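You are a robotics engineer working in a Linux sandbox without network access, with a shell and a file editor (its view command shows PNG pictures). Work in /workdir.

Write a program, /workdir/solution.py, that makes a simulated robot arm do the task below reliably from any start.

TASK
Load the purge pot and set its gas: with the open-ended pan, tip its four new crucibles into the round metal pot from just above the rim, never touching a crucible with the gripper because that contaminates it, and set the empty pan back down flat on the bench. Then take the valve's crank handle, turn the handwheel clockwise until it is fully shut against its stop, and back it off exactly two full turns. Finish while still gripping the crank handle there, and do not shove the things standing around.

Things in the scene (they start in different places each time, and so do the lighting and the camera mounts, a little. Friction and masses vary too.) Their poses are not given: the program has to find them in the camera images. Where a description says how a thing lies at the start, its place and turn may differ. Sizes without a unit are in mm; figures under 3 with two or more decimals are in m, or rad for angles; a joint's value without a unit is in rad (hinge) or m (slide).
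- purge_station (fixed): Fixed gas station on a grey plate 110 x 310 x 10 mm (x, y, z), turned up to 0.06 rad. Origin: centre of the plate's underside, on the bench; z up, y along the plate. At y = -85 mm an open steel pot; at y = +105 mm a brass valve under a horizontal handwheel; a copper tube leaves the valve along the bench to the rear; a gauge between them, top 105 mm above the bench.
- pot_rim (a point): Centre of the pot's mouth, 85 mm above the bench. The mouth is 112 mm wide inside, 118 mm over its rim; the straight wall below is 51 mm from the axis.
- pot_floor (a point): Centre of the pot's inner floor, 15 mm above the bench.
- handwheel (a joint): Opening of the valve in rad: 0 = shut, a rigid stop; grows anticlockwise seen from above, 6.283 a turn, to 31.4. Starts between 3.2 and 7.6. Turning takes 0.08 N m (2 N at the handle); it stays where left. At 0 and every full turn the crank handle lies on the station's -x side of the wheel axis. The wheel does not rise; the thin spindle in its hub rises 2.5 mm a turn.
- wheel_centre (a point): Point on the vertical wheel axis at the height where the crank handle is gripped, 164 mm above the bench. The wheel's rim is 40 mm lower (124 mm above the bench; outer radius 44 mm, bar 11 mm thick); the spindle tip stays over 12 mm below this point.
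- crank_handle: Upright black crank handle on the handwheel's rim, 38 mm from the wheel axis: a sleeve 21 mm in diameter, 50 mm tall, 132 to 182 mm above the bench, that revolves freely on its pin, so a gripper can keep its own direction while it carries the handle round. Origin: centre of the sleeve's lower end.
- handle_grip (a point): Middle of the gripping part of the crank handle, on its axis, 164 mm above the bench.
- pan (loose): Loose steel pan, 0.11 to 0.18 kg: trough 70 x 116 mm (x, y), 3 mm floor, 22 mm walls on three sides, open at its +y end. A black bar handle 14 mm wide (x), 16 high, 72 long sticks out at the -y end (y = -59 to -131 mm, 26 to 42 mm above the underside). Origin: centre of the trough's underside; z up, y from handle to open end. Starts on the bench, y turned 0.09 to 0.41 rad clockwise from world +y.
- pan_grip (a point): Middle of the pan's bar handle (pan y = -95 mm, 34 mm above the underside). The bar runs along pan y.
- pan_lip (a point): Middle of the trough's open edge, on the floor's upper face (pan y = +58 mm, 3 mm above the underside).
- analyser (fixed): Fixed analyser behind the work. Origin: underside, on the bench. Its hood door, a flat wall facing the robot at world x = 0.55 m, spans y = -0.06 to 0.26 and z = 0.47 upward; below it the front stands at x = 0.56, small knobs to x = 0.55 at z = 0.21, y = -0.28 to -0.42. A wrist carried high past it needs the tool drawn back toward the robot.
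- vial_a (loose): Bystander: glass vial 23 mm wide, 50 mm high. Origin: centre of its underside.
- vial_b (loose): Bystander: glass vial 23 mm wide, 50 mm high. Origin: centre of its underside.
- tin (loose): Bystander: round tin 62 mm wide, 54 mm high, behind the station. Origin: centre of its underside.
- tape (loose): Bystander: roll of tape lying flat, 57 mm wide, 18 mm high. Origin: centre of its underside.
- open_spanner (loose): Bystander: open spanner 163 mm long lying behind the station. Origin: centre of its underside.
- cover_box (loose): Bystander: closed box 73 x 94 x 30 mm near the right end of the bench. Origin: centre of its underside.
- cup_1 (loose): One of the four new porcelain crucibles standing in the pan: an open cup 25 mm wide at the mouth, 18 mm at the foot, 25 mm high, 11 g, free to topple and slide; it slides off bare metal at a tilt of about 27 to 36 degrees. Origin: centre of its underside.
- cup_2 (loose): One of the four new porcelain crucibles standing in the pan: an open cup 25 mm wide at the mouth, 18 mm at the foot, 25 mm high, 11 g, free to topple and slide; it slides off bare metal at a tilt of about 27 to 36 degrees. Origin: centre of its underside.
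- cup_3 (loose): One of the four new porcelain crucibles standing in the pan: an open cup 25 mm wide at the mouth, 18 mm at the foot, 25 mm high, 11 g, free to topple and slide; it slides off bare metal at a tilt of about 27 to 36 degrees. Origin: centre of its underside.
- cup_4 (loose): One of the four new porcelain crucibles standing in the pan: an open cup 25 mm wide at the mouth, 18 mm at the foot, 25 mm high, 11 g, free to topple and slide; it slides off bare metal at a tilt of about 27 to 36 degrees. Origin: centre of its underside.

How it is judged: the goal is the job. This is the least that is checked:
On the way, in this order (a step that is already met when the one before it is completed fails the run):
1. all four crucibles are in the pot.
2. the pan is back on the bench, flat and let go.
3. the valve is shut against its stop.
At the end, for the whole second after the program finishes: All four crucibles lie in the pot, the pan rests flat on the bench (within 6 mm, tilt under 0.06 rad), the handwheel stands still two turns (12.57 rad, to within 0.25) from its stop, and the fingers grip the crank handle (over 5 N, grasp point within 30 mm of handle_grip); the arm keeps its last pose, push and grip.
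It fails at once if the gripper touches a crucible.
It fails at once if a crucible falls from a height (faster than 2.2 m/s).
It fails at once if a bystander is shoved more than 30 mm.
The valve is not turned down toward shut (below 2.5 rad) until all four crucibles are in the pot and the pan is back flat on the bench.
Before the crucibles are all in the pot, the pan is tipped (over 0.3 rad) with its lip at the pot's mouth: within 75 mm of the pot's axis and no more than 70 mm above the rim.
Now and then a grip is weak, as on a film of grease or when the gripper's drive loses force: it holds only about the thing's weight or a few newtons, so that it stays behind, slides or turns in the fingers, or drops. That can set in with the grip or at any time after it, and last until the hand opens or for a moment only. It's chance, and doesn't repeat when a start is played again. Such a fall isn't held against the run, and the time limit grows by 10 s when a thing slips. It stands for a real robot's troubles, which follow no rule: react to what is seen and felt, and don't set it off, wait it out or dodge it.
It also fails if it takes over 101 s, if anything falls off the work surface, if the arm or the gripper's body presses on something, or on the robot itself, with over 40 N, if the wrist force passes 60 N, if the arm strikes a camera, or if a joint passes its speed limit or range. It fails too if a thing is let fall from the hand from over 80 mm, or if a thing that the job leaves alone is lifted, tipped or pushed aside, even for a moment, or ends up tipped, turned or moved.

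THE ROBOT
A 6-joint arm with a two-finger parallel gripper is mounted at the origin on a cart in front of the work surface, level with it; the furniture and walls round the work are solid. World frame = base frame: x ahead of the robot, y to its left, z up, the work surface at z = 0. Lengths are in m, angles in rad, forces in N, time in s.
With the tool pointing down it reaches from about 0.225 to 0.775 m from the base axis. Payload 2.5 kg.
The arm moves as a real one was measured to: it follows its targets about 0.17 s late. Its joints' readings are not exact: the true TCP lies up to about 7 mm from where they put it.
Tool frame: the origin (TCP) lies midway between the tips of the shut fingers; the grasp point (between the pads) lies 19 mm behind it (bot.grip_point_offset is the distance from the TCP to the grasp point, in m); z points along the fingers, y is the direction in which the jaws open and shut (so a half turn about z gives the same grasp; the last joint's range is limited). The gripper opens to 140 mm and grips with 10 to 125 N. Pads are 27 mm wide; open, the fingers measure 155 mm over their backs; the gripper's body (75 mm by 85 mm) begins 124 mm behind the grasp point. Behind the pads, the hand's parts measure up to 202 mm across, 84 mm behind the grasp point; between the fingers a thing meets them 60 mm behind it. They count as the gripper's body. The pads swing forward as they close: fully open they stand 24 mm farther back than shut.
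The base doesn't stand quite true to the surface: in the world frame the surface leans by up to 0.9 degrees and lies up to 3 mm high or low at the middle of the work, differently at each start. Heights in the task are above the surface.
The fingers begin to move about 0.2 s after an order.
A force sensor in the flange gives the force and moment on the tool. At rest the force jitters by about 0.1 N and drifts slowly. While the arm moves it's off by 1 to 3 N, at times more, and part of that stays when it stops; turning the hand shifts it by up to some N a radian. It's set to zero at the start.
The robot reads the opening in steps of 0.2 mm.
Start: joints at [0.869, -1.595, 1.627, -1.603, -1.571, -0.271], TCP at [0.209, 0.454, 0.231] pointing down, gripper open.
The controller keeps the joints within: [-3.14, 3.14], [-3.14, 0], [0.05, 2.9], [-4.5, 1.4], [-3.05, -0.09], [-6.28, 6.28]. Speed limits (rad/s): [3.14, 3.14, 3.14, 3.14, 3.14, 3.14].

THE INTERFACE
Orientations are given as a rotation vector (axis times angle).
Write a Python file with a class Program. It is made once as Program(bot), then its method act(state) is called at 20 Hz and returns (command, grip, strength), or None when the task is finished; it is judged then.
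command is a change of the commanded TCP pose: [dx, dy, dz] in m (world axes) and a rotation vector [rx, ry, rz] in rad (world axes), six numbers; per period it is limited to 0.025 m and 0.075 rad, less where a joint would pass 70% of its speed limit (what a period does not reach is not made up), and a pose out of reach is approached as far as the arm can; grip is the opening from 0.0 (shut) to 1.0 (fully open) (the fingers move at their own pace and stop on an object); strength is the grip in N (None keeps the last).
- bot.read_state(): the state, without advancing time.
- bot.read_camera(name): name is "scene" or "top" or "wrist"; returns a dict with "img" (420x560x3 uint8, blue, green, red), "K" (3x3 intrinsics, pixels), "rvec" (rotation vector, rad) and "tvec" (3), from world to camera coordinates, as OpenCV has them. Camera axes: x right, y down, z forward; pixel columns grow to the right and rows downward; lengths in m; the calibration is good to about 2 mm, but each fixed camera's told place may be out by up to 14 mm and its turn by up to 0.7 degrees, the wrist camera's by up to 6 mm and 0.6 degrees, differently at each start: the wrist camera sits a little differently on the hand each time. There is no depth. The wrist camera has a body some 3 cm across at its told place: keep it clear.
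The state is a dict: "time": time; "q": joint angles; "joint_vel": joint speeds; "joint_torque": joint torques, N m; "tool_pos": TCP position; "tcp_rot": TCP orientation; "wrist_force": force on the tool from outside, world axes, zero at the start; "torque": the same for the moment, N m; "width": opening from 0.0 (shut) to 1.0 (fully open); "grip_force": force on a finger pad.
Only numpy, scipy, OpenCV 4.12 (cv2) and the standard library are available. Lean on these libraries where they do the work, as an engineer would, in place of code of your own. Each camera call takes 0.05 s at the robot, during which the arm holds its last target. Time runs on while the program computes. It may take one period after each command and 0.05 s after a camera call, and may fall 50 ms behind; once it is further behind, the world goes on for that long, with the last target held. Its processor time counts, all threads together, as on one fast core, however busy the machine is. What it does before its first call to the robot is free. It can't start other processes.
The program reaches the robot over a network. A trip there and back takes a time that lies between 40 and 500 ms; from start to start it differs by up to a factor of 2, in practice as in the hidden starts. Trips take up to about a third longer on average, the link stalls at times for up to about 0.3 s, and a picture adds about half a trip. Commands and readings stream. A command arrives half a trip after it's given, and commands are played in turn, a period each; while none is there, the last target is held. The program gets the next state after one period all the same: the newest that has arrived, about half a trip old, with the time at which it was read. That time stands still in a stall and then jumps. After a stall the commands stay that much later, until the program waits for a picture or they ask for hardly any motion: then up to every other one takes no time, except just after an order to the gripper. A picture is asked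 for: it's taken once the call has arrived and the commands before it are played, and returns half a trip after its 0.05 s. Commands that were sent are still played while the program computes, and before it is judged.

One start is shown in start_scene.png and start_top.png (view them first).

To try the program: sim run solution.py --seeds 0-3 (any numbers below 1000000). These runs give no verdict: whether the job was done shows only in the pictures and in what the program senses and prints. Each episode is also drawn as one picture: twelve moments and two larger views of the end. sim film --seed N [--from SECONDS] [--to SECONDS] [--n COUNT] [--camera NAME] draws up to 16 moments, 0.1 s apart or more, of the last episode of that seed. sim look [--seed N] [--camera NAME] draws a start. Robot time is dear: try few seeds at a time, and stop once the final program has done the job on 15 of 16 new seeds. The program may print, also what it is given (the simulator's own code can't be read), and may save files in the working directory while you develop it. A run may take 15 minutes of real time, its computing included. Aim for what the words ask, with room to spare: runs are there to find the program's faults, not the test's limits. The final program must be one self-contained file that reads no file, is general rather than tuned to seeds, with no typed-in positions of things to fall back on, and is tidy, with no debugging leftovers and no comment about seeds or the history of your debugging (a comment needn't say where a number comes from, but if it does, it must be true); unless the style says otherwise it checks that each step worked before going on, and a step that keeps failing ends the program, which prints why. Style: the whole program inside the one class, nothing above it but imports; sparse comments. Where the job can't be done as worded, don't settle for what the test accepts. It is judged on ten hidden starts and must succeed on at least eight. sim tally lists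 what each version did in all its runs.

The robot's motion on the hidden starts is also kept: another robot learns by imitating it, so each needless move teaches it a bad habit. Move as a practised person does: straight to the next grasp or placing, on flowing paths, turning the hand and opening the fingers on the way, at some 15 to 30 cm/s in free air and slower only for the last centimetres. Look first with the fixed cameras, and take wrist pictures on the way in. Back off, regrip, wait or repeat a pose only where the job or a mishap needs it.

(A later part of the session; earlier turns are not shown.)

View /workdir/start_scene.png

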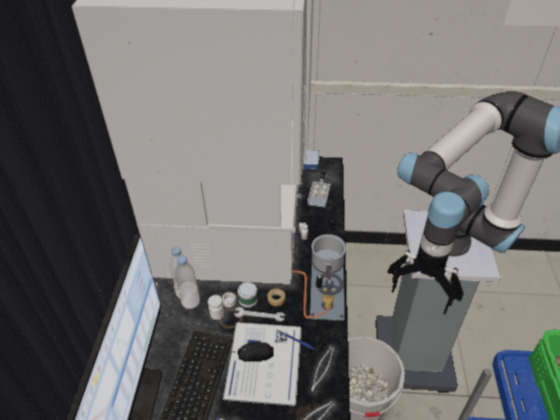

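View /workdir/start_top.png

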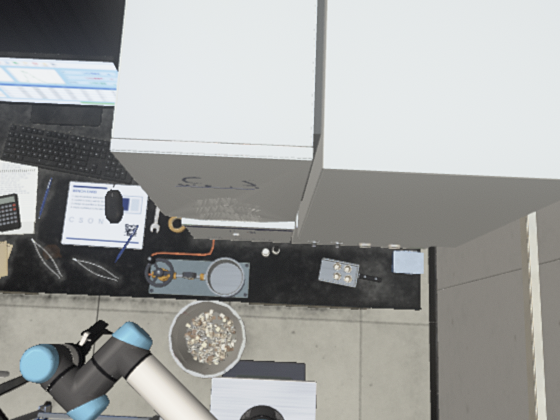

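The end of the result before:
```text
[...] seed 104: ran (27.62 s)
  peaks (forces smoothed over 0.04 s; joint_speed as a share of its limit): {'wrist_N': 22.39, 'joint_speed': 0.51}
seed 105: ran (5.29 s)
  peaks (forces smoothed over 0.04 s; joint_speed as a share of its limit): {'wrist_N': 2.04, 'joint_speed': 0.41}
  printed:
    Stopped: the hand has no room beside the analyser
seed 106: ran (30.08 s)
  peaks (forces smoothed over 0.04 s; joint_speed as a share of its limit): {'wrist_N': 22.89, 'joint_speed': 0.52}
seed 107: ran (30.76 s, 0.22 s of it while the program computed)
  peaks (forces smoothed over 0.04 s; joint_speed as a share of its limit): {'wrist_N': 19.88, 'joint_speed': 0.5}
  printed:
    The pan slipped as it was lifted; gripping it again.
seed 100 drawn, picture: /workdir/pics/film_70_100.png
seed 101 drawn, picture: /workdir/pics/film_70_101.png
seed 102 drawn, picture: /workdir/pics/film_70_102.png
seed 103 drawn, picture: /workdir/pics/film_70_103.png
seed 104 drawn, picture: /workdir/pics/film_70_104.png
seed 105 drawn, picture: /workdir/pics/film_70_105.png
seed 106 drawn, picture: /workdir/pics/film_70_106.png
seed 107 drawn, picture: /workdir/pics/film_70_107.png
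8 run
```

```bash
cd /workdir && cat debug_src.py
```

View /workdir/pics/film_70_105.png

```text
import cv2
import numpy as np
from scipy.interpolate import BSpline
from scipy.ndimage import gaussian_filter1d
from scipy.optimize import least_squares
from scipy.spatial.transform import Rotation


class Program:
    """Poses are (x, y, z, yaw, pitch, roll). The hand's is that of its grasp point, pointing down when
    level; the pan's is that of the place where its handle is gripped."""

    DT = 0.05
    TRIES = 5
    ARM_LAG = 0.09
    DOWN = Rotation.from_matrix([[0, 1, 0], [1, 0, 0], [0, 0, -1]])
    UP, PITCH, ROLL = np.eye(6)[[2, 4, 5]]
    # Finger joint, knuckle, camera and wrist as spheres, and how far toward the analyser and the wall they may go.
    BULK = np.array([[0.036, 0, 0.06, 0.005], [0.052, 0, 0.143, 0.016], [-0.022, 0.065, 0.203, 0.025], [0, 0, 0.37, 0.047]])
    MAX_X, MIN_Y = 0.544, -0.72
    ANALYSER = 0.56

    BAR, SLEEVE = 0.0135, 0.021
    TROUGH = np.array([0, 0.09, -0.035])
    LIP = TROUGH + [0, 0.058, 0.003]
    RIVETS = TROUGH + [[0, -0.077, 0.0425], [0, -0.113, 0.0425]]
    CORNERS = TROUGH + [[0.037, 0.058, 0], [0.037, -0.06, 0], [-0.037, 0.058, 0], [-0.037, -0.06, 0]]
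    RIM = 0.085
    CRANK, CRANK_HEIGHT = 0.038, 0.168
    CRANK_ANGLES = (-1.45, 0.5, 0)

    class Failure(Exception):
        pass

    def __init__(self, bot):
        self.bot = bot
        self.state = bot.read_state()
        self.tcp = np.array(self.state["tool_pos"])
        self.rot = Rotation.from_rotvec(self.state["tcp_rot"])
        yaw, roll, pitch = (self.rot * self.DOWN.inv()).as_euler("ZYX")
        self.pose = np.r_[self.grasp_point(), yaw, pitch, roll]
        self.gap, self.strength = 0.14, 40.0
        self.mount_shift, self.mount_turn = np.zeros(3), np.eye(3)
        self.steps = self.job()

    def act(self, state):
        self.state = state
        try:
            self.pose = np.array(next(self.steps))
        except StopIteration:
            return None
        except self.Failure as failure:
            print("Stopped:", failure)
            return None
        rot = self.turn(self.pose[3:]) * self.DOWN
        tcp = self.pose[:3] + rot.apply([0, 0, self.bot.grip_point_offset])
        command = np.r_[tcp - self.tcp, (rot * self.rot.inv()).as_rotvec()]
        self.tcp, self.rot = tcp, rot
        return command, min(self.gap / 0.14, 1.0), self.strength

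    def job(self):
        self.calibrate(self.look())
        yield from self.load_pot()
        yield from self.set_gas()

    # Geometry and motion

    @staticmethod
    def turn(angles):
        yaw, pitch, roll = np.r_[angles, 0, 0][:3]
        return Rotation.from_euler("ZYX", [yaw, roll, pitch])

    def place(self, pose, points):
        return np.asarray(points) @ self.turn(pose[3:]).as_matrix().T + pose[:3]

    def grasp_point(self):
        return self.state["tool_pos"] - Rotation.from_rotvec(self.state["tcp_rot"]).apply([0, 0, self.bot.grip_point_offset])

    def intrusion(self, pose):
        """How far the hand at a pose goes past its limits toward the analyser and the wall."""
        x, y, _ = self.place(pose, self.BULK[:, :3]).T
        return np.max(x + self.BULK[:, 3]) - self.MAX_X, self.MIN_Y - np.min(y - self.BULK[:, 3])

    def roll_clear(self, poses_at):
        """Least roll toward the robot at which the hand's poses clear the analyser."""
        for roll in np.arange(0, -0.8, -0.02):
            if all(self.intrusion(pose)[0] <= 0 for pose in poses_at(roll)):
                return roll
        raise self.Failure("the hand has no room beside the analyser")

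    def plan(self, points, speed=0.28, accel=0.6, land=0.0):
        """One pose a period along a spline with rounded corners; the last `land` metres are slow."""
        points = np.array([self.pose, *points])
        k = min(2, len(points) - 1)
        knots = np.r_[[0] * k, np.linspace(0, 1, len(points) - k + 1), [1] * k]
        path = BSpline(knots, points, k)(np.linspace(0, 1, 300))
        ds = np.linalg.norm(np.diff(path, axis=0) * [1, 1, 1, 0.35, 0.2, 0.2], axis=1) + 1e-9
        s = np.r_[0, np.cumsum(ds)]
        left = s[-1] - s
        v = np.minimum(speed, np.sqrt(2 * accel * np.minimum(s, left)))
        if land:
            v = np.minimum(v, np.sqrt(0.04 ** 2 + 2 * accel * np.maximum(left - land, 0)))
        t = np.r_[0, np.cumsum(2 * ds / (v[1:] + v[:-1]))]
        ticks = np.linspace(0, t[-1], int(t[-1] / self.DT) + 2)[1:]
        return np.column_stack([np.interp(ticks, t, column) for column in path.T])

    def move(self, *points, **pace):
        yield from self.plan(points, **pace)

    def hold(self, seconds):
        for _ in range(round(seconds / self.DT)):
            yield self.pose

    def width(self):
        return 0.14 * self.state["width"]

    def empty_handed(self):
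        return self.width() < 0.007

    def gripping(self, thickness):
        return abs(self.width() - thickness) < 0.005 and self.state["grip_force"] > 0.5 * self.strength

    def close(self, strength, thickness):
        self.gap, self.strength = 0.0, strength
        for _ in range(30):
            yield self.pose
            if self.gripping(thickness):
                return True
        return False

    def release(self, thickness):
        yield from self.hold(0.1)
        self.gap = thickness + 0.024
        for _ in range(40):
            yield self.pose
            if self.width() > thickness + 0.01:
                return
        raise self.Failure("the fingers do not open")

    # Vision

    def look(self, name="wrist"):
        shot = self.bot.read_camera(name)
        R = Rotation.from_rotvec(shot["rvec"]).as_matrix().T
        p = -R @ shot["tvec"]
        if name == "wrist":
            p, R = p + R @ self.mount_shift, R @ self.mount_turn
        grey = cv2.cvtColor(shot["img"], cv2.COLOR_BGR2GRAY).astype(np.float32)
        return dict(img=shot["img"], grey=grey, K=shot["K"], R=R, p=p)

    @staticmethod
    def project(view, points):
        u = (points - view["p"]) @ view["R"] @ view["K"].T
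        return u[..., :2] / u[..., 2:]

    @staticmethod
    def sample(image, uv):
        uv = uv.astype(np.float32)
        return cv2.remap(image, uv[..., 0], uv[..., 1], cv2.INTER_LINEAR, borderMode=cv2.BORDER_REPLICATE)

    @staticmethod
    def grid(half, step):
        return np.meshgrid(*(np.arange(-n, n + 1) * step for n in np.round(np.array(half) / step)), indexing="ij")

    def rectify(self, view, image, pose, centre, half, step):
        """The picture on grid(half, step) about a centre, both in the frame of the pose."""
        n = np.round(np.array(half) / step).astype(int)
        corner, row, column = self.place(pose, centre + step * (np.array([[0, 0, 0], [1, 0, 0], [0, 1, 0]]) - [*n, 0]))
        H = view["K"] @ view["R"].T @ np.c_[column - corner, row - corner, corner - view["p"]]
        return cv2.warpPerspective(image, H, (2 * n[1] + 1, 2 * n[0] + 1), flags=cv2.INTER_LINEAR | cv2.WARP_INVERSE_MAP,
                                   borderMode=cv2.BORDER_REPLICATE)

    def search(self, view, image, template, centre, around, reach, yaws, step, spots=()):
        """Best score and level pose of a thing whose flat template lies at `centre`; small bright spots add to it."""
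        x, y = self.grid(reach, step)
        half = (np.array(x.shape) + template.shape - 2) / 2 * step
        if len(spots):
            glints = cv2.morphologyEx(view["grey"], cv2.MORPH_TOPHAT, np.ones((5, 5)))
            glints = np.minimum(cv2.dilate(glints, np.ones((2, 2))) / 100, 0.6)
        best = -1, None
        for yaw in yaws:
            pose = np.r_[around, yaw, 0, 0]
            score = cv2.matchTemplate(self.rectify(view, image, pose, centre, half, step), template.astype(np.float32), cv2.TM_CCOEFF_NORMED)
            if len(spots):
                score += np.min([self.rectify(view, glints, pose, spot, reach, step) for spot in spots], axis=0)
            _, peak, _, (j, i) = cv2.minMaxLoc(score)
            if peak > best[0]:
                best = peak, np.r_[self.place(pose, [x[i, j], y[i, j], 0]), pose[3:]]
        return best

    def slab(self, half, step):
        x, y = self.grid(np.add(half, 0.012), step)
        return (abs(x) < half[0]) & (abs(y) < half[1])

    # Edge samples (given in mm) are rows of point, tangent, outward direction, tube radius and sign of the outward step.

    @staticmethod
    def line(a, b, count, outward, step, tube=0.0):
        rest = np.r_[np.subtract(b, a) / np.linalg.norm(np.subtract(b, a)), outward, tube / 1000, step]
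        return np.c_[np.linspace(a, b, count) / 1000, np.tile(rest, (count, 1))]

    @staticmethod
    def ring(centre, radius, count, side, step, tube=0.0):
        a = np.arange(count) * 2 * np.pi / count
        radial, tangent = np.c_[np.cos(a), np.sin(a), 0 * a], np.c_[-np.sin(a), np.cos(a), 0 * a]
        return np.c_[(centre + radius * radial) / 1000, tangent, side * radial, np.tile([tube / 1000, step], (count, 1))]

    def fit(self, view, edges, guess, spread, reaches=(8, 4, 2)):
        """Pose that lays the edge samples on the picture's edges, and the share of them that agree."""
        free = np.flatnonzero(spread)
        basis = np.diag(np.array(spread, float))[free]
        x, rows = np.zeros(len(free)), np.arange(len(edges))
        tube = view["K"][0, 0] * edges[:, 9:10]

        def outline(x):
            u = (self.place(guess + x @ basis, edges[:, :3]) - view["p"]) @ view["R"] @ view["K"].T
            return (u[:, :2] + tube * normal) / u[:, 2:]

        def misfit(x):
            return ((outline(x) - found) * normal).sum(1)[seen]

        def robust(x):
            miss = misfit(x)
            return np.r_[np.sign(miss) * scale * np.sqrt(np.log1p((miss / scale) ** 2)), 0.7 * x]

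        for reach in reaches:
            at, along, out = (self.project(view, self.place(guess + x @ basis, edges[:, :3] + 0.001 * d))
                              for d in (0, edges[:, 3:6], edges[:, 6:9]))
            normal = (along - at)[:, ::-1] * [-1, 1]
            normal *= (np.sign(((out - at) * normal).sum(1)) / np.linalg.norm(normal, axis=1))[:, None]
            at = outline(x)
            d = np.arange(-reach - 2, reach + 2.1, 0.5)
            slope = gaussian_filter1d(self.sample(view["grey"], at[:, None] + d[:, None] * normal[:, None]), 1.5, order=1)
            slope = np.where(edges[:, 10:] == 0, abs(slope), slope * edges[:, 10:])
            k = np.argmax((slope * np.exp(-0.5 * (d / reach) ** 2))[:, 3:-3], 1) + 3
            k += np.argmax([slope[rows, k + i] for i in (-1, 0, 1)], 0) - 1
            a, b, c = (slope[rows, k + i] for i in (-1, 0, 1))
            found = at + (d[k] + 0.25 * np.clip((a - c) / np.minimum(a - 2 * b + c, -1e-6), -2, 2))[:, None] * normal
            seen = (b > 2) & (at > 3).all(1) & (at < np.subtract(view["grey"].shape[::-1], 4)).all(1)
            scale = 0.3 * reach
            x = least_squares(robust, x, max_nfev=8).x
        self.dbg = found[seen], outline(x)  # DBG
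        return guess + x @ basis, np.sum(abs(misfit(x)) < 1) / len(edges)

    def calibrate(self, view):
        """Correct the wrist camera's told mount by the outline of the open fingertips."""
        hand = self.turn(self.pose[3:]).as_matrix()
        p, R = hand.T @ (view["p"] - self.pose[:3]), hand.T @ view["R"]
        z = 24 - 1000 * self.bot.grip_point_offset
        edges = np.vstack([edge for k in (-1, 1) for edge in (
            self.line([70 * k, 9, z], [70 * k, -9, z], 12, [-k, 0, 0], 1),
            self.line([71.5 * k, 12, z], [75 * k, 12, z], 6, [0, 1, 0], 1),
            self.line([70 * k, -12.2, z + 4], [70 * k, -13, z + 22], 6, [0, -1, 0], 1))])
        edges[:, :3] -= p
        error, share = self.fit(dict(view, p=np.zeros(3), R=R), edges, np.zeros(6), [0.006, 0.006, 0.006, 0.008, 0, 0], (14, 6, 3, 2))
        print("cal", error, share)  # DBG
        if share < 0.5:
            raise self.Failure("the fingertips were not found in the wrist picture")
        undo = self.turn(error[3:]).as_matrix().T
        self.mount_shift, self.mount_turn = -R.T @ undo @ error[:3], R.T @ undo @ R
        self.mount = dict(p=p - undo @ error[:3], R=undo @ R)

    def survey(self, top):
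        """Rough poses of the pan and the pot, anywhere on the strip of bench before the analyser."""
        image, step = np.sqrt(top["grey"]), 0.003
        plate_score, plate = self.search(top, image, self.slab((0.056, 0.156), step), [0, 0, 0.01], [0.46, 0, 0], (0.14, 0.6),
                                         np.arange(-4, 5) * 0.025, step)
        pan_score, pan = self.search(top, image, self.slab((0.036, 0.059), step), self.TROUGH + [0, 0, 0.012],
                                     [0.46, plate[1] - 0.45, -self.TROUGH[2]], (0.3, 0.3),
                                     np.arange(-1.1, 0.8, 0.05), step, self.RIVETS)
        print("survey", pan_score, plate_score, pan, plate)  # DBG
        if pan_score < 0.8 or plate_score < 0.5:
            raise self.Failure("the pan or the station was not found in the top picture")
        return pan, np.r_[self.place(plate, [0, -0.085, 0]), plate[3:]]

    def clutter(self, top, pan):
        """Outline points of whatever is brighter than the bench around the pan."""
        half, step = (0.15, 0.25), 0.003
        patch = self.rectify(top, top["grey"], pan, [0, 0.07, 0], half, step)
        x, y = self.grid(half, step)
        y = y + 0.07
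        own = (abs(x) < 0.048) & (abs(y - 0.09) < 0.072) | (abs(x) < 0.014) & (abs(y) < 0.05)
        bright = (patch > 0.65 * np.percentile(patch[own], 85)).astype(np.uint8)
        rim = (bright > cv2.erode(bright, None)) & ~own
        return self.place(pan, np.c_[x[rim], y[rim], 0 * x[rim]])

    def pan_edges(self):
        edges = np.vstack([edge for k in (-1, 1) for edge in (
            self.line([34 * k, -54, 22], [34 * k, 54, 22], 20, [k, 0, 0], -1, 2.5),
            self.line([33.8 * k, 55, 22], [34.2 * k, 55, 22], 3, [0, 1, 0], -1, 2.5),
            self.line([3 * k, 58, 3], [27 * k, 58, 3], 6, [0, 1, 0], -1),
            self.line([12 * k, -58, 0], [30 * k, -58, 0], 6, [0, -1, 0], -1),
            self.line([12 * k, -57, 22], [30 * k, -57, 22], 4, [0, -1, 0], 0, 2.5),
            self.ring([0, -95 + 18 * k, 42.5], 3.5, 8, 1, -1))])
        edges[:, :3] += self.TROUGH
        return edges

    def find_pan(self, view, guess, reach=0.05, swing=0.15):
        _, rough = self.search(view, np.sqrt(view["grey"]), self.slab((0.036, 0.059), 0.002), self.TROUGH + [0, 0, 0.012],
                               guess[:3], (reach, reach), guess[3] + np.arange(-swing, swing + 0.01, 0.05), 0.002)
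        edges = self.pan_edges()
        edges = edges[self.place(rough, edges[:, :3])[:, 0] < self.ANALYSER + 0.005]
        starts = (np.r_[self.place(rough, [0, y, 0]), rough[3:]] for y in (0, -0.007, 0.007))
        return max((self.fit(view, edges, start, [0.02, 0.02, 0.004, 0.2, 0.008, 0], (6, 3, 2)) for start in starts),
                   key=lambda fit: fit[1])

    def find_held_pan(self, view):
< truncated lines 308-382 >
...   yield pose
            if self.empty_handed() or firm and not self.gripping(self.BAR):
                yield from self.hold(0.2)
                return False
        return True

    def see_pan(self, **doubt):
        """Locate the pan on the bench and return about how many crucibles it shows."""
        for _ in range(2):
            view = self.look()
            pan, share = self.find_pan(view, self.pan, **doubt)
            print("pan", pan, share, self.cups_in_pan(view, pan), self.state["time"])  # DBG
            if share > 0.6 and abs(pan[4]) < 0.045 and abs(pan[2] + self.TROUGH[2]) < 0.015:
                self.pan = np.r_[pan[:4], 0, 0]
                return self.cups_in_pan(view, pan)
            yield from self.hold(0.3)
        raise self.Failure("the pan is not seen lying flat on the bench")

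    def free_spot(self, gripped):
        """Nearest place for the pan with room for the upright hand and, if gripped, for lifting; spares the clutter."""
        near = self.obstacles[self.obstacles[:, 0] < self.ANALYSER]

        def room(pan):
            local = self.turn(pan[3:]).inv().apply(near - pan[:3]) - self.TROUGH
            return np.min(np.hypot(*np.maximum(abs(local[:, :2]) - [0.037, 0.06], 0).T), initial=0.02)

        def overhung(pan):
            return max(self.place(pan, self.CORNERS)[:, 0].max() - self.ANALYSER + 0.006, 0)

        def needed(pan):
            hand = self.intrusion(self.at_pan(pan))[0]
            return max(hand, overhung(pan)) if gripped else max(hand + 0.004, 0)

        if needed(self.pan) == 0:
            return self.pan
        options = []
        for swing in np.arange(-0.6, 0.61 if gripped else 0.01, 0.1):
            for back in (0, 0.025, 0.05) if gripped else (0,):
                yaw = self.pan[3] + swing
                pan = np.r_[self.place(self.pan, [0, 0.09 - back, 0]) - self.turn([yaw]).apply([0, 0.09, 0]), yaw, 0, 0]
                pan[:3] -= needed(pan) / np.cos(yaw) * self.turn([yaw]).apply([1, 0, 0])
                travel = np.linalg.norm(self.place(pan, [[0, 0, 0], self.LIP]) - self.place(self.pan, [[0, 0, 0], self.LIP]), axis=1)
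                if yaw > -1 and self.intrusion(self.at_pan(pan))[1] <= 0:
                    options.append((travel.sum() + 3 * overhung(pan) - 10 * min(room(pan), room((pan + self.pan) / 2)), pan))
        best = min(options, key=lambda option: option[0])[1]
        print("spot", gripped, best, best - self.pan, room(best), room(self.pan))  # DBG
        return best

    def draw_out(self):
        """Fork the handle with the hand rolled away from the analyser and swing it out, righting the hand."""
        def fork(pan, roll, back=0.0):
            pose = self.at_pan(pan) + roll * self.ROLL
            return np.r_[self.place(pose, [0, 0, back + 0.012 * abs(roll)]), pose[3:]]

        roll = self.roll_clear(lambda roll: [fork(self.pan, roll)])
        spot = self.free_spot(False)
        print("roll", roll)  # DBG
        if self.pose[2] > self.pan[2] + 0.02:
            yield from self.move(fork(self.pan, roll, 0.05), fork(self.pan, roll, 0.025), fork(self.pan, roll), speed=0.2, land=0.006)
        for pose in self.plan([fork(spot, 0)], speed=0.1, accel=0.3):
            # The fingers close to just over the bar's slanted width, and lag the order as the arm does.
            self.gap = 0.017 * np.cos(pose[5]) - 0.016 * np.sin(pose[5])
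            yield pose
        self.pan = spot
        yield from self.hold(0.15)
        yield from self.see_pan()

    def take_pan(self):
        for _ in range(self.TRIES):
            # Down at the handle the hand is below the analyser's knobs and has a little more room.
            if self.intrusion(self.at_pan(self.pan))[0] > 0.007:
                yield from self.draw_out()
            grasp, spot = self.at_pan(self.pan), self.free_spot(True)
            rise = np.r_[-max(self.intrusion(grasp)[0], 0), 0, self.pose[2] - grasp[2], 0, 0, 0]
            yield from self.move(grasp + 0.7 * rise, grasp + 0.35 * rise, grasp, speed=0.18, land=0.006)
            self.held = seated = -self.lean * self.PITCH
            if (yield from self.close(100, self.BAR)):
                slide = [self.at_pan(self.pan, 0.003), self.at_pan(spot, 0.003), self.at_pan(spot, 0.008)] if spot is not self.pan else []
                lifted = yield from self.carry(*slide, self.at_pan(spot, 0.028), speed=0.15)
                self.pan = np.r_[self.pose[:2], spot[2], self.pose[3], 0, 0]
                seen = self.find_held_pan(self.look())
                yield self.pose
                if lifted and self.gripping(self.BAR) and self.held is seated:
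                    return
                print("The pan slipped as it was lifted; gripping it again.")
                if seen and not self.empty_handed():
                    yield from self.move(*self.landing(), speed=0.08, land=0.006)
            yield from self.release(self.BAR)
            yield from self.see_pan()
        raise self.Failure("the pan keeps slipping out of the fingers")

    def pour(self):
        """Carry the pan to the pot and tip it; gives up early if the pan has slipped too far."""
        def arrival(roll):
            return [self.over_pot(-0.045, 0.025, 0, roll)]

        def tipping(roll):
            return [self.over_pot(-0.024, 0.013, p, roll * p / tilt) for p in np.linspace(pitch, tilt, 6)[1:]]

        path = [self.at_pan(self.pan, 0.048), self.at_pan(self.pan, 0.098)]
        for _ in range(self.TRIES):
            arrived = yield from self.carry(*path, *arrival(self.roll_clear(arrival)))
            view = self.look()
            if not self.find_held_pan(view) or self.sag() > 0.45:
                return
            if arrived:
                break
            if not self.gripping(self.BAR):
                return
            path = [np.r_[self.pose[:2], self.pan[2] + 0.11, self.pose[3], -self.held[4], 0]] * 2
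        else:
            return
        pot, share = self.find_pot(view)
        print("pot", pot, pot - self.pot, share, self.cups_in_pan(dict(view, **self.mount), self.held), self.state["time"])  # DBG
        if share < 0.35:
            raise self.Failure("the pot's rim was not found")
        self.pot, pitch = pot, 0
        for tilt in (-0.8, -0.95, -1.05):
            yield from self.move(*tipping(self.roll_clear(tipping)), speed=0.13)
            yield from self.hold(0.3)
            view, pitch = self.look(), tilt
            self.poured = self.cups_in_pot(view) > 0.3
            if not self.find_held_pan(view):
                return
            print("left", self.cups_in_pan(dict(view, **self.mount), self.held), self.cups_in_pot(view), self.pose, self.state["time"])  # DBG
            if self.cups_in_pan(dict(view, **self.mount), self.held) < 0.3:
                return

    def landing(self):
        """Hand poses that lay the pan at its place; sag that the wrist cannot undo pivots out about the lip."""
        undone = min(self.sag(), 0.3) if self.gripping(self.BAR) else 0
        angles = self.pan[3], self.lean + undone, 0
        pivot = self.place(self.pan, self.LIP) - self.turn(angles).apply(self.held[:3])
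        return [np.r_[pivot - self.turn([self.pan[3], -a]).apply(self.LIP), angles]
                for a in [*np.arange(self.sag() - undone, 0, -0.2), 0]]

    def return_pan(self):
        """Set the pan down and let go; returns about how many crucibles it still holds."""
        for _ in range(self.TRIES):
            yield self.pose
            if self.empty_handed():
                break
            arc, path = self.landing(), []
            if np.linalg.norm((arc[0] - self.pose)[:2]) > 0.015:
                low = self.pot[2] + self.RIM - self.place(self.pose, self.place(self.held, self.LIP))[2]
                path = [self.pose + (low + 0.02) * self.UP] * 2 if low > 0 else []
                path += [arc[0] + 0.11 * self.UP, arc[0] + 0.03 * self.UP]
            if (yield from self.carry(*path, *arc, land=0.006 + 0.03 * (len(arc) - 1))):
                yield from self.release(self.BAR)
                return (yield from self.see_pan())
            print("The pan slipped on its way back.")
            if not self.empty_handed():
                self.find_held_pan(self.look())
        print("The pan fell; looking for it.")
        self.pan = np.r_[self.pose[:2], self.pan[2], self.pose[3], 0, 0]
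        self.gap = self.BAR + 0.024
        yield from self.move(self.watch_pan(0.2, 0.15))
        return (yield from self.see_pan(reach=0.15, swing=1.0))

    def load_pot(self):
        top = self.look("top")
        rough, self.pot = self.survey(top)
        # The hand leans back along the handle, as far as the wall allows, so that it ends the pour near upright.
        self.lean = np.clip(np.arcsin(np.clip((rough[1] - self.MIN_Y - 0.075) / 0.37, 0, 1)), 0.4, 0.6)
        self.pan, self.gap, self.poured = rough, self.BAR + 0.024, False
        yield from self.move(self.watch_pan(0.085, 0.075))
        yield from self.see_pan()
        # The wrist picture reveals the fixed camera's offset.
        offset = self.place(self.pan, self.TROUGH) - self.place(rough, self.TROUGH)
        self.pot[:3] += offset
        # Pour along the bench, turning the handle toward the robot only as the analyser demands.
        self.pour_yaw = np.clip(5 * (self.MAX_X - 0.085 - self.pot[0]), -0.35, 0)
        self.obstacles = self.clutter(top, rough) + offset
        for _ in range(self.TRIES):
            yield from self.take_pan()
            yield from self.pour()
            cups = yield from self.return_pan()
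            if self.poured and cups < 0.4:
                return
            if not self.poured and cups < 3:
                raise self.Failure("crucibles fell from the pan and may not be picked up")
        raise self.Failure("crucibles stay in the pan")

    # The valve

    def on_crank(self, opening):
        bearing = self.shut + opening
        return np.r_[self.wheel[:3] + [self.CRANK * np.cos(bearing) - 0.004, self.CRANK * np.sin(bearing), self.CRANK_HEIGHT],
                     self.CRANK_ANGLES]

    def watch_wheel(self):
        return np.r_[self.wheel[:3] + [-0.095, -0.01, 0.235], self.CRANK_ANGLES]

    def note_bearing(self, bearing):
        """Unwrap a bearing of the handle to the opening nearest the last known one."""
        self.opening += (bearing - self.shut - self.opening + np.pi) % (2 * np.pi) - np.pi

    def see_wheel(self):
        for _ in range(2):
            view = self.look()
            wheel, share = self.find_wheel(view)
            print("wheel", wheel, wheel - self.wheel, share, self.state["time"])  # DBG
            bearing = self.find_crank(view, wheel)
            if share > 0.45 and bearing is not None:
                self.wheel = wheel
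                return bearing
            yield from self.hold(0.3)
        raise self.Failure("the handwheel or its crank handle was not found")

    def take_crank(self):
        grasp = self.on_crank(self.opening)
        via = [np.r_[self.place(grasp, [0, 0, back]), grasp[3:]] for back in (0.05, 0.025) if self.pose[2] > grasp[2] + 0.02]
        yield from self.move(*via, grasp, speed=0.18, land=0.006)
        self.unloaded = np.array(self.state["wrist_force"])
        return (yield from self.close(20, self.SLEEVE))

    def crank(self, goal):
        """Wind to an opening, or down to the stop if there is no goal; False if the grip gives way."""
        a, rate = self.opening, 0.0
        for _ in range(300):
            axis = (self.on_crank(0) + self.on_crank(np.pi))[:3] / 2
            self.note_bearing(np.arctan2(*(self.grasp_point() - axis)[1::-1]))
            force = self.state["wrist_force"] - self.unloaded
            if not self.gripping(self.SLEEVE) or np.linalg.norm(force) > 35:
                return False
            spoke = self.turn([self.shut + self.opening])
            radial, tangential, _ = spoke.inv().apply(force)
            if goal is None:
                if self.opening < 0.3 and tangential > 8:
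                    return True
                if self.opening < -0.5:
                    raise self.Failure("the valve's stop was not felt")
                left = min(0.03, self.opening - 0.07) - a
            else:
                if abs(self.opening - goal) < 0.02:
                    return True
                left = goal - a
            wanted = np.sign(left) * min(3.3, np.sqrt(12 * abs(left)), abs(left) / (2 * self.DT))
            rate = np.clip(wanted, rate - 0.45, rate + 0.45)
            a += rate * self.DT
            # The circle's centre gives way to radial force, and the target leads the lagging arm.
            self.wheel[:3] += spoke.apply([2e-4 * self.DT * np.clip(radial, -15, 15), 0, 0])
            pose = self.on_crank(a)
            yield pose + self.ARM_LAG * rate * (self.on_crank(a + 0.01) - pose) / 0.01
        raise self.Failure("the handwheel does not turn")

    def refind_crank(self):
        """Let go after a slip and find the handle again, backing off only if it has left the fingers."""
        yield from self.hold(0.2)
        if not self.empty_handed():
            yield from self.release(self.SLEEVE)
            bearing = self.find_crank(self.look(), self.wheel)
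            if bearing is not None and np.linalg.norm(self.on_crank(bearing - self.shut) - self.pose) < 0.018:
                return bearing
        yield from self.move(self.pose + 0.045 * self.UP)
        self.gap = self.SLEEVE + 0.024
        yield from self.move(self.watch_wheel())
        return (yield from self.see_wheel())

    def set_gas(self):
        self.wheel = np.r_[self.place(self.pot, [0, 0.19, 0]), 0, 0, 0]
        self.gap = self.SLEEVE + 0.024
        yield from self.move(self.pose + 0.05 * self.UP, np.r_[self.pose[:2] + [-0.03, 0.06], 0.18, self.pose[3:]], self.watch_wheel())
        bearing = yield from self.see_wheel()
        self.shut = np.arctan2(*(self.wheel - self.pot)[1::-1]) + np.pi / 2
        # The middle of the valve's starting range settles which turn the handle is on.
        self.opening, goal = (3.2 + 7.6) / 2, None
        for _ in range(self.TRIES):
            self.note_bearing(bearing)
            print("valve", self.opening, self.shut)  # DBG
            if (yield from self.take_crank()):
                if goal is None and (yield from self.crank(None)):
                    goal = self.opening + 4 * np.pi
                    print("stop", self.opening, self.state["time"])  # DBG
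                if goal is not None and (yield from self.crank(goal)):
                    yield from self.hold(0.2)
                    if self.gripping(self.SLEEVE):
                        print("end", self.opening - 4 * np.pi, self.wheel, self.state["time"])  # DBG
                        return
            print("The crank handle slipped; gripping it again.")
            bearing = yield from self.refind_crank()
        raise self.Failure("the crank handle keeps slipping out of the fingers")
```

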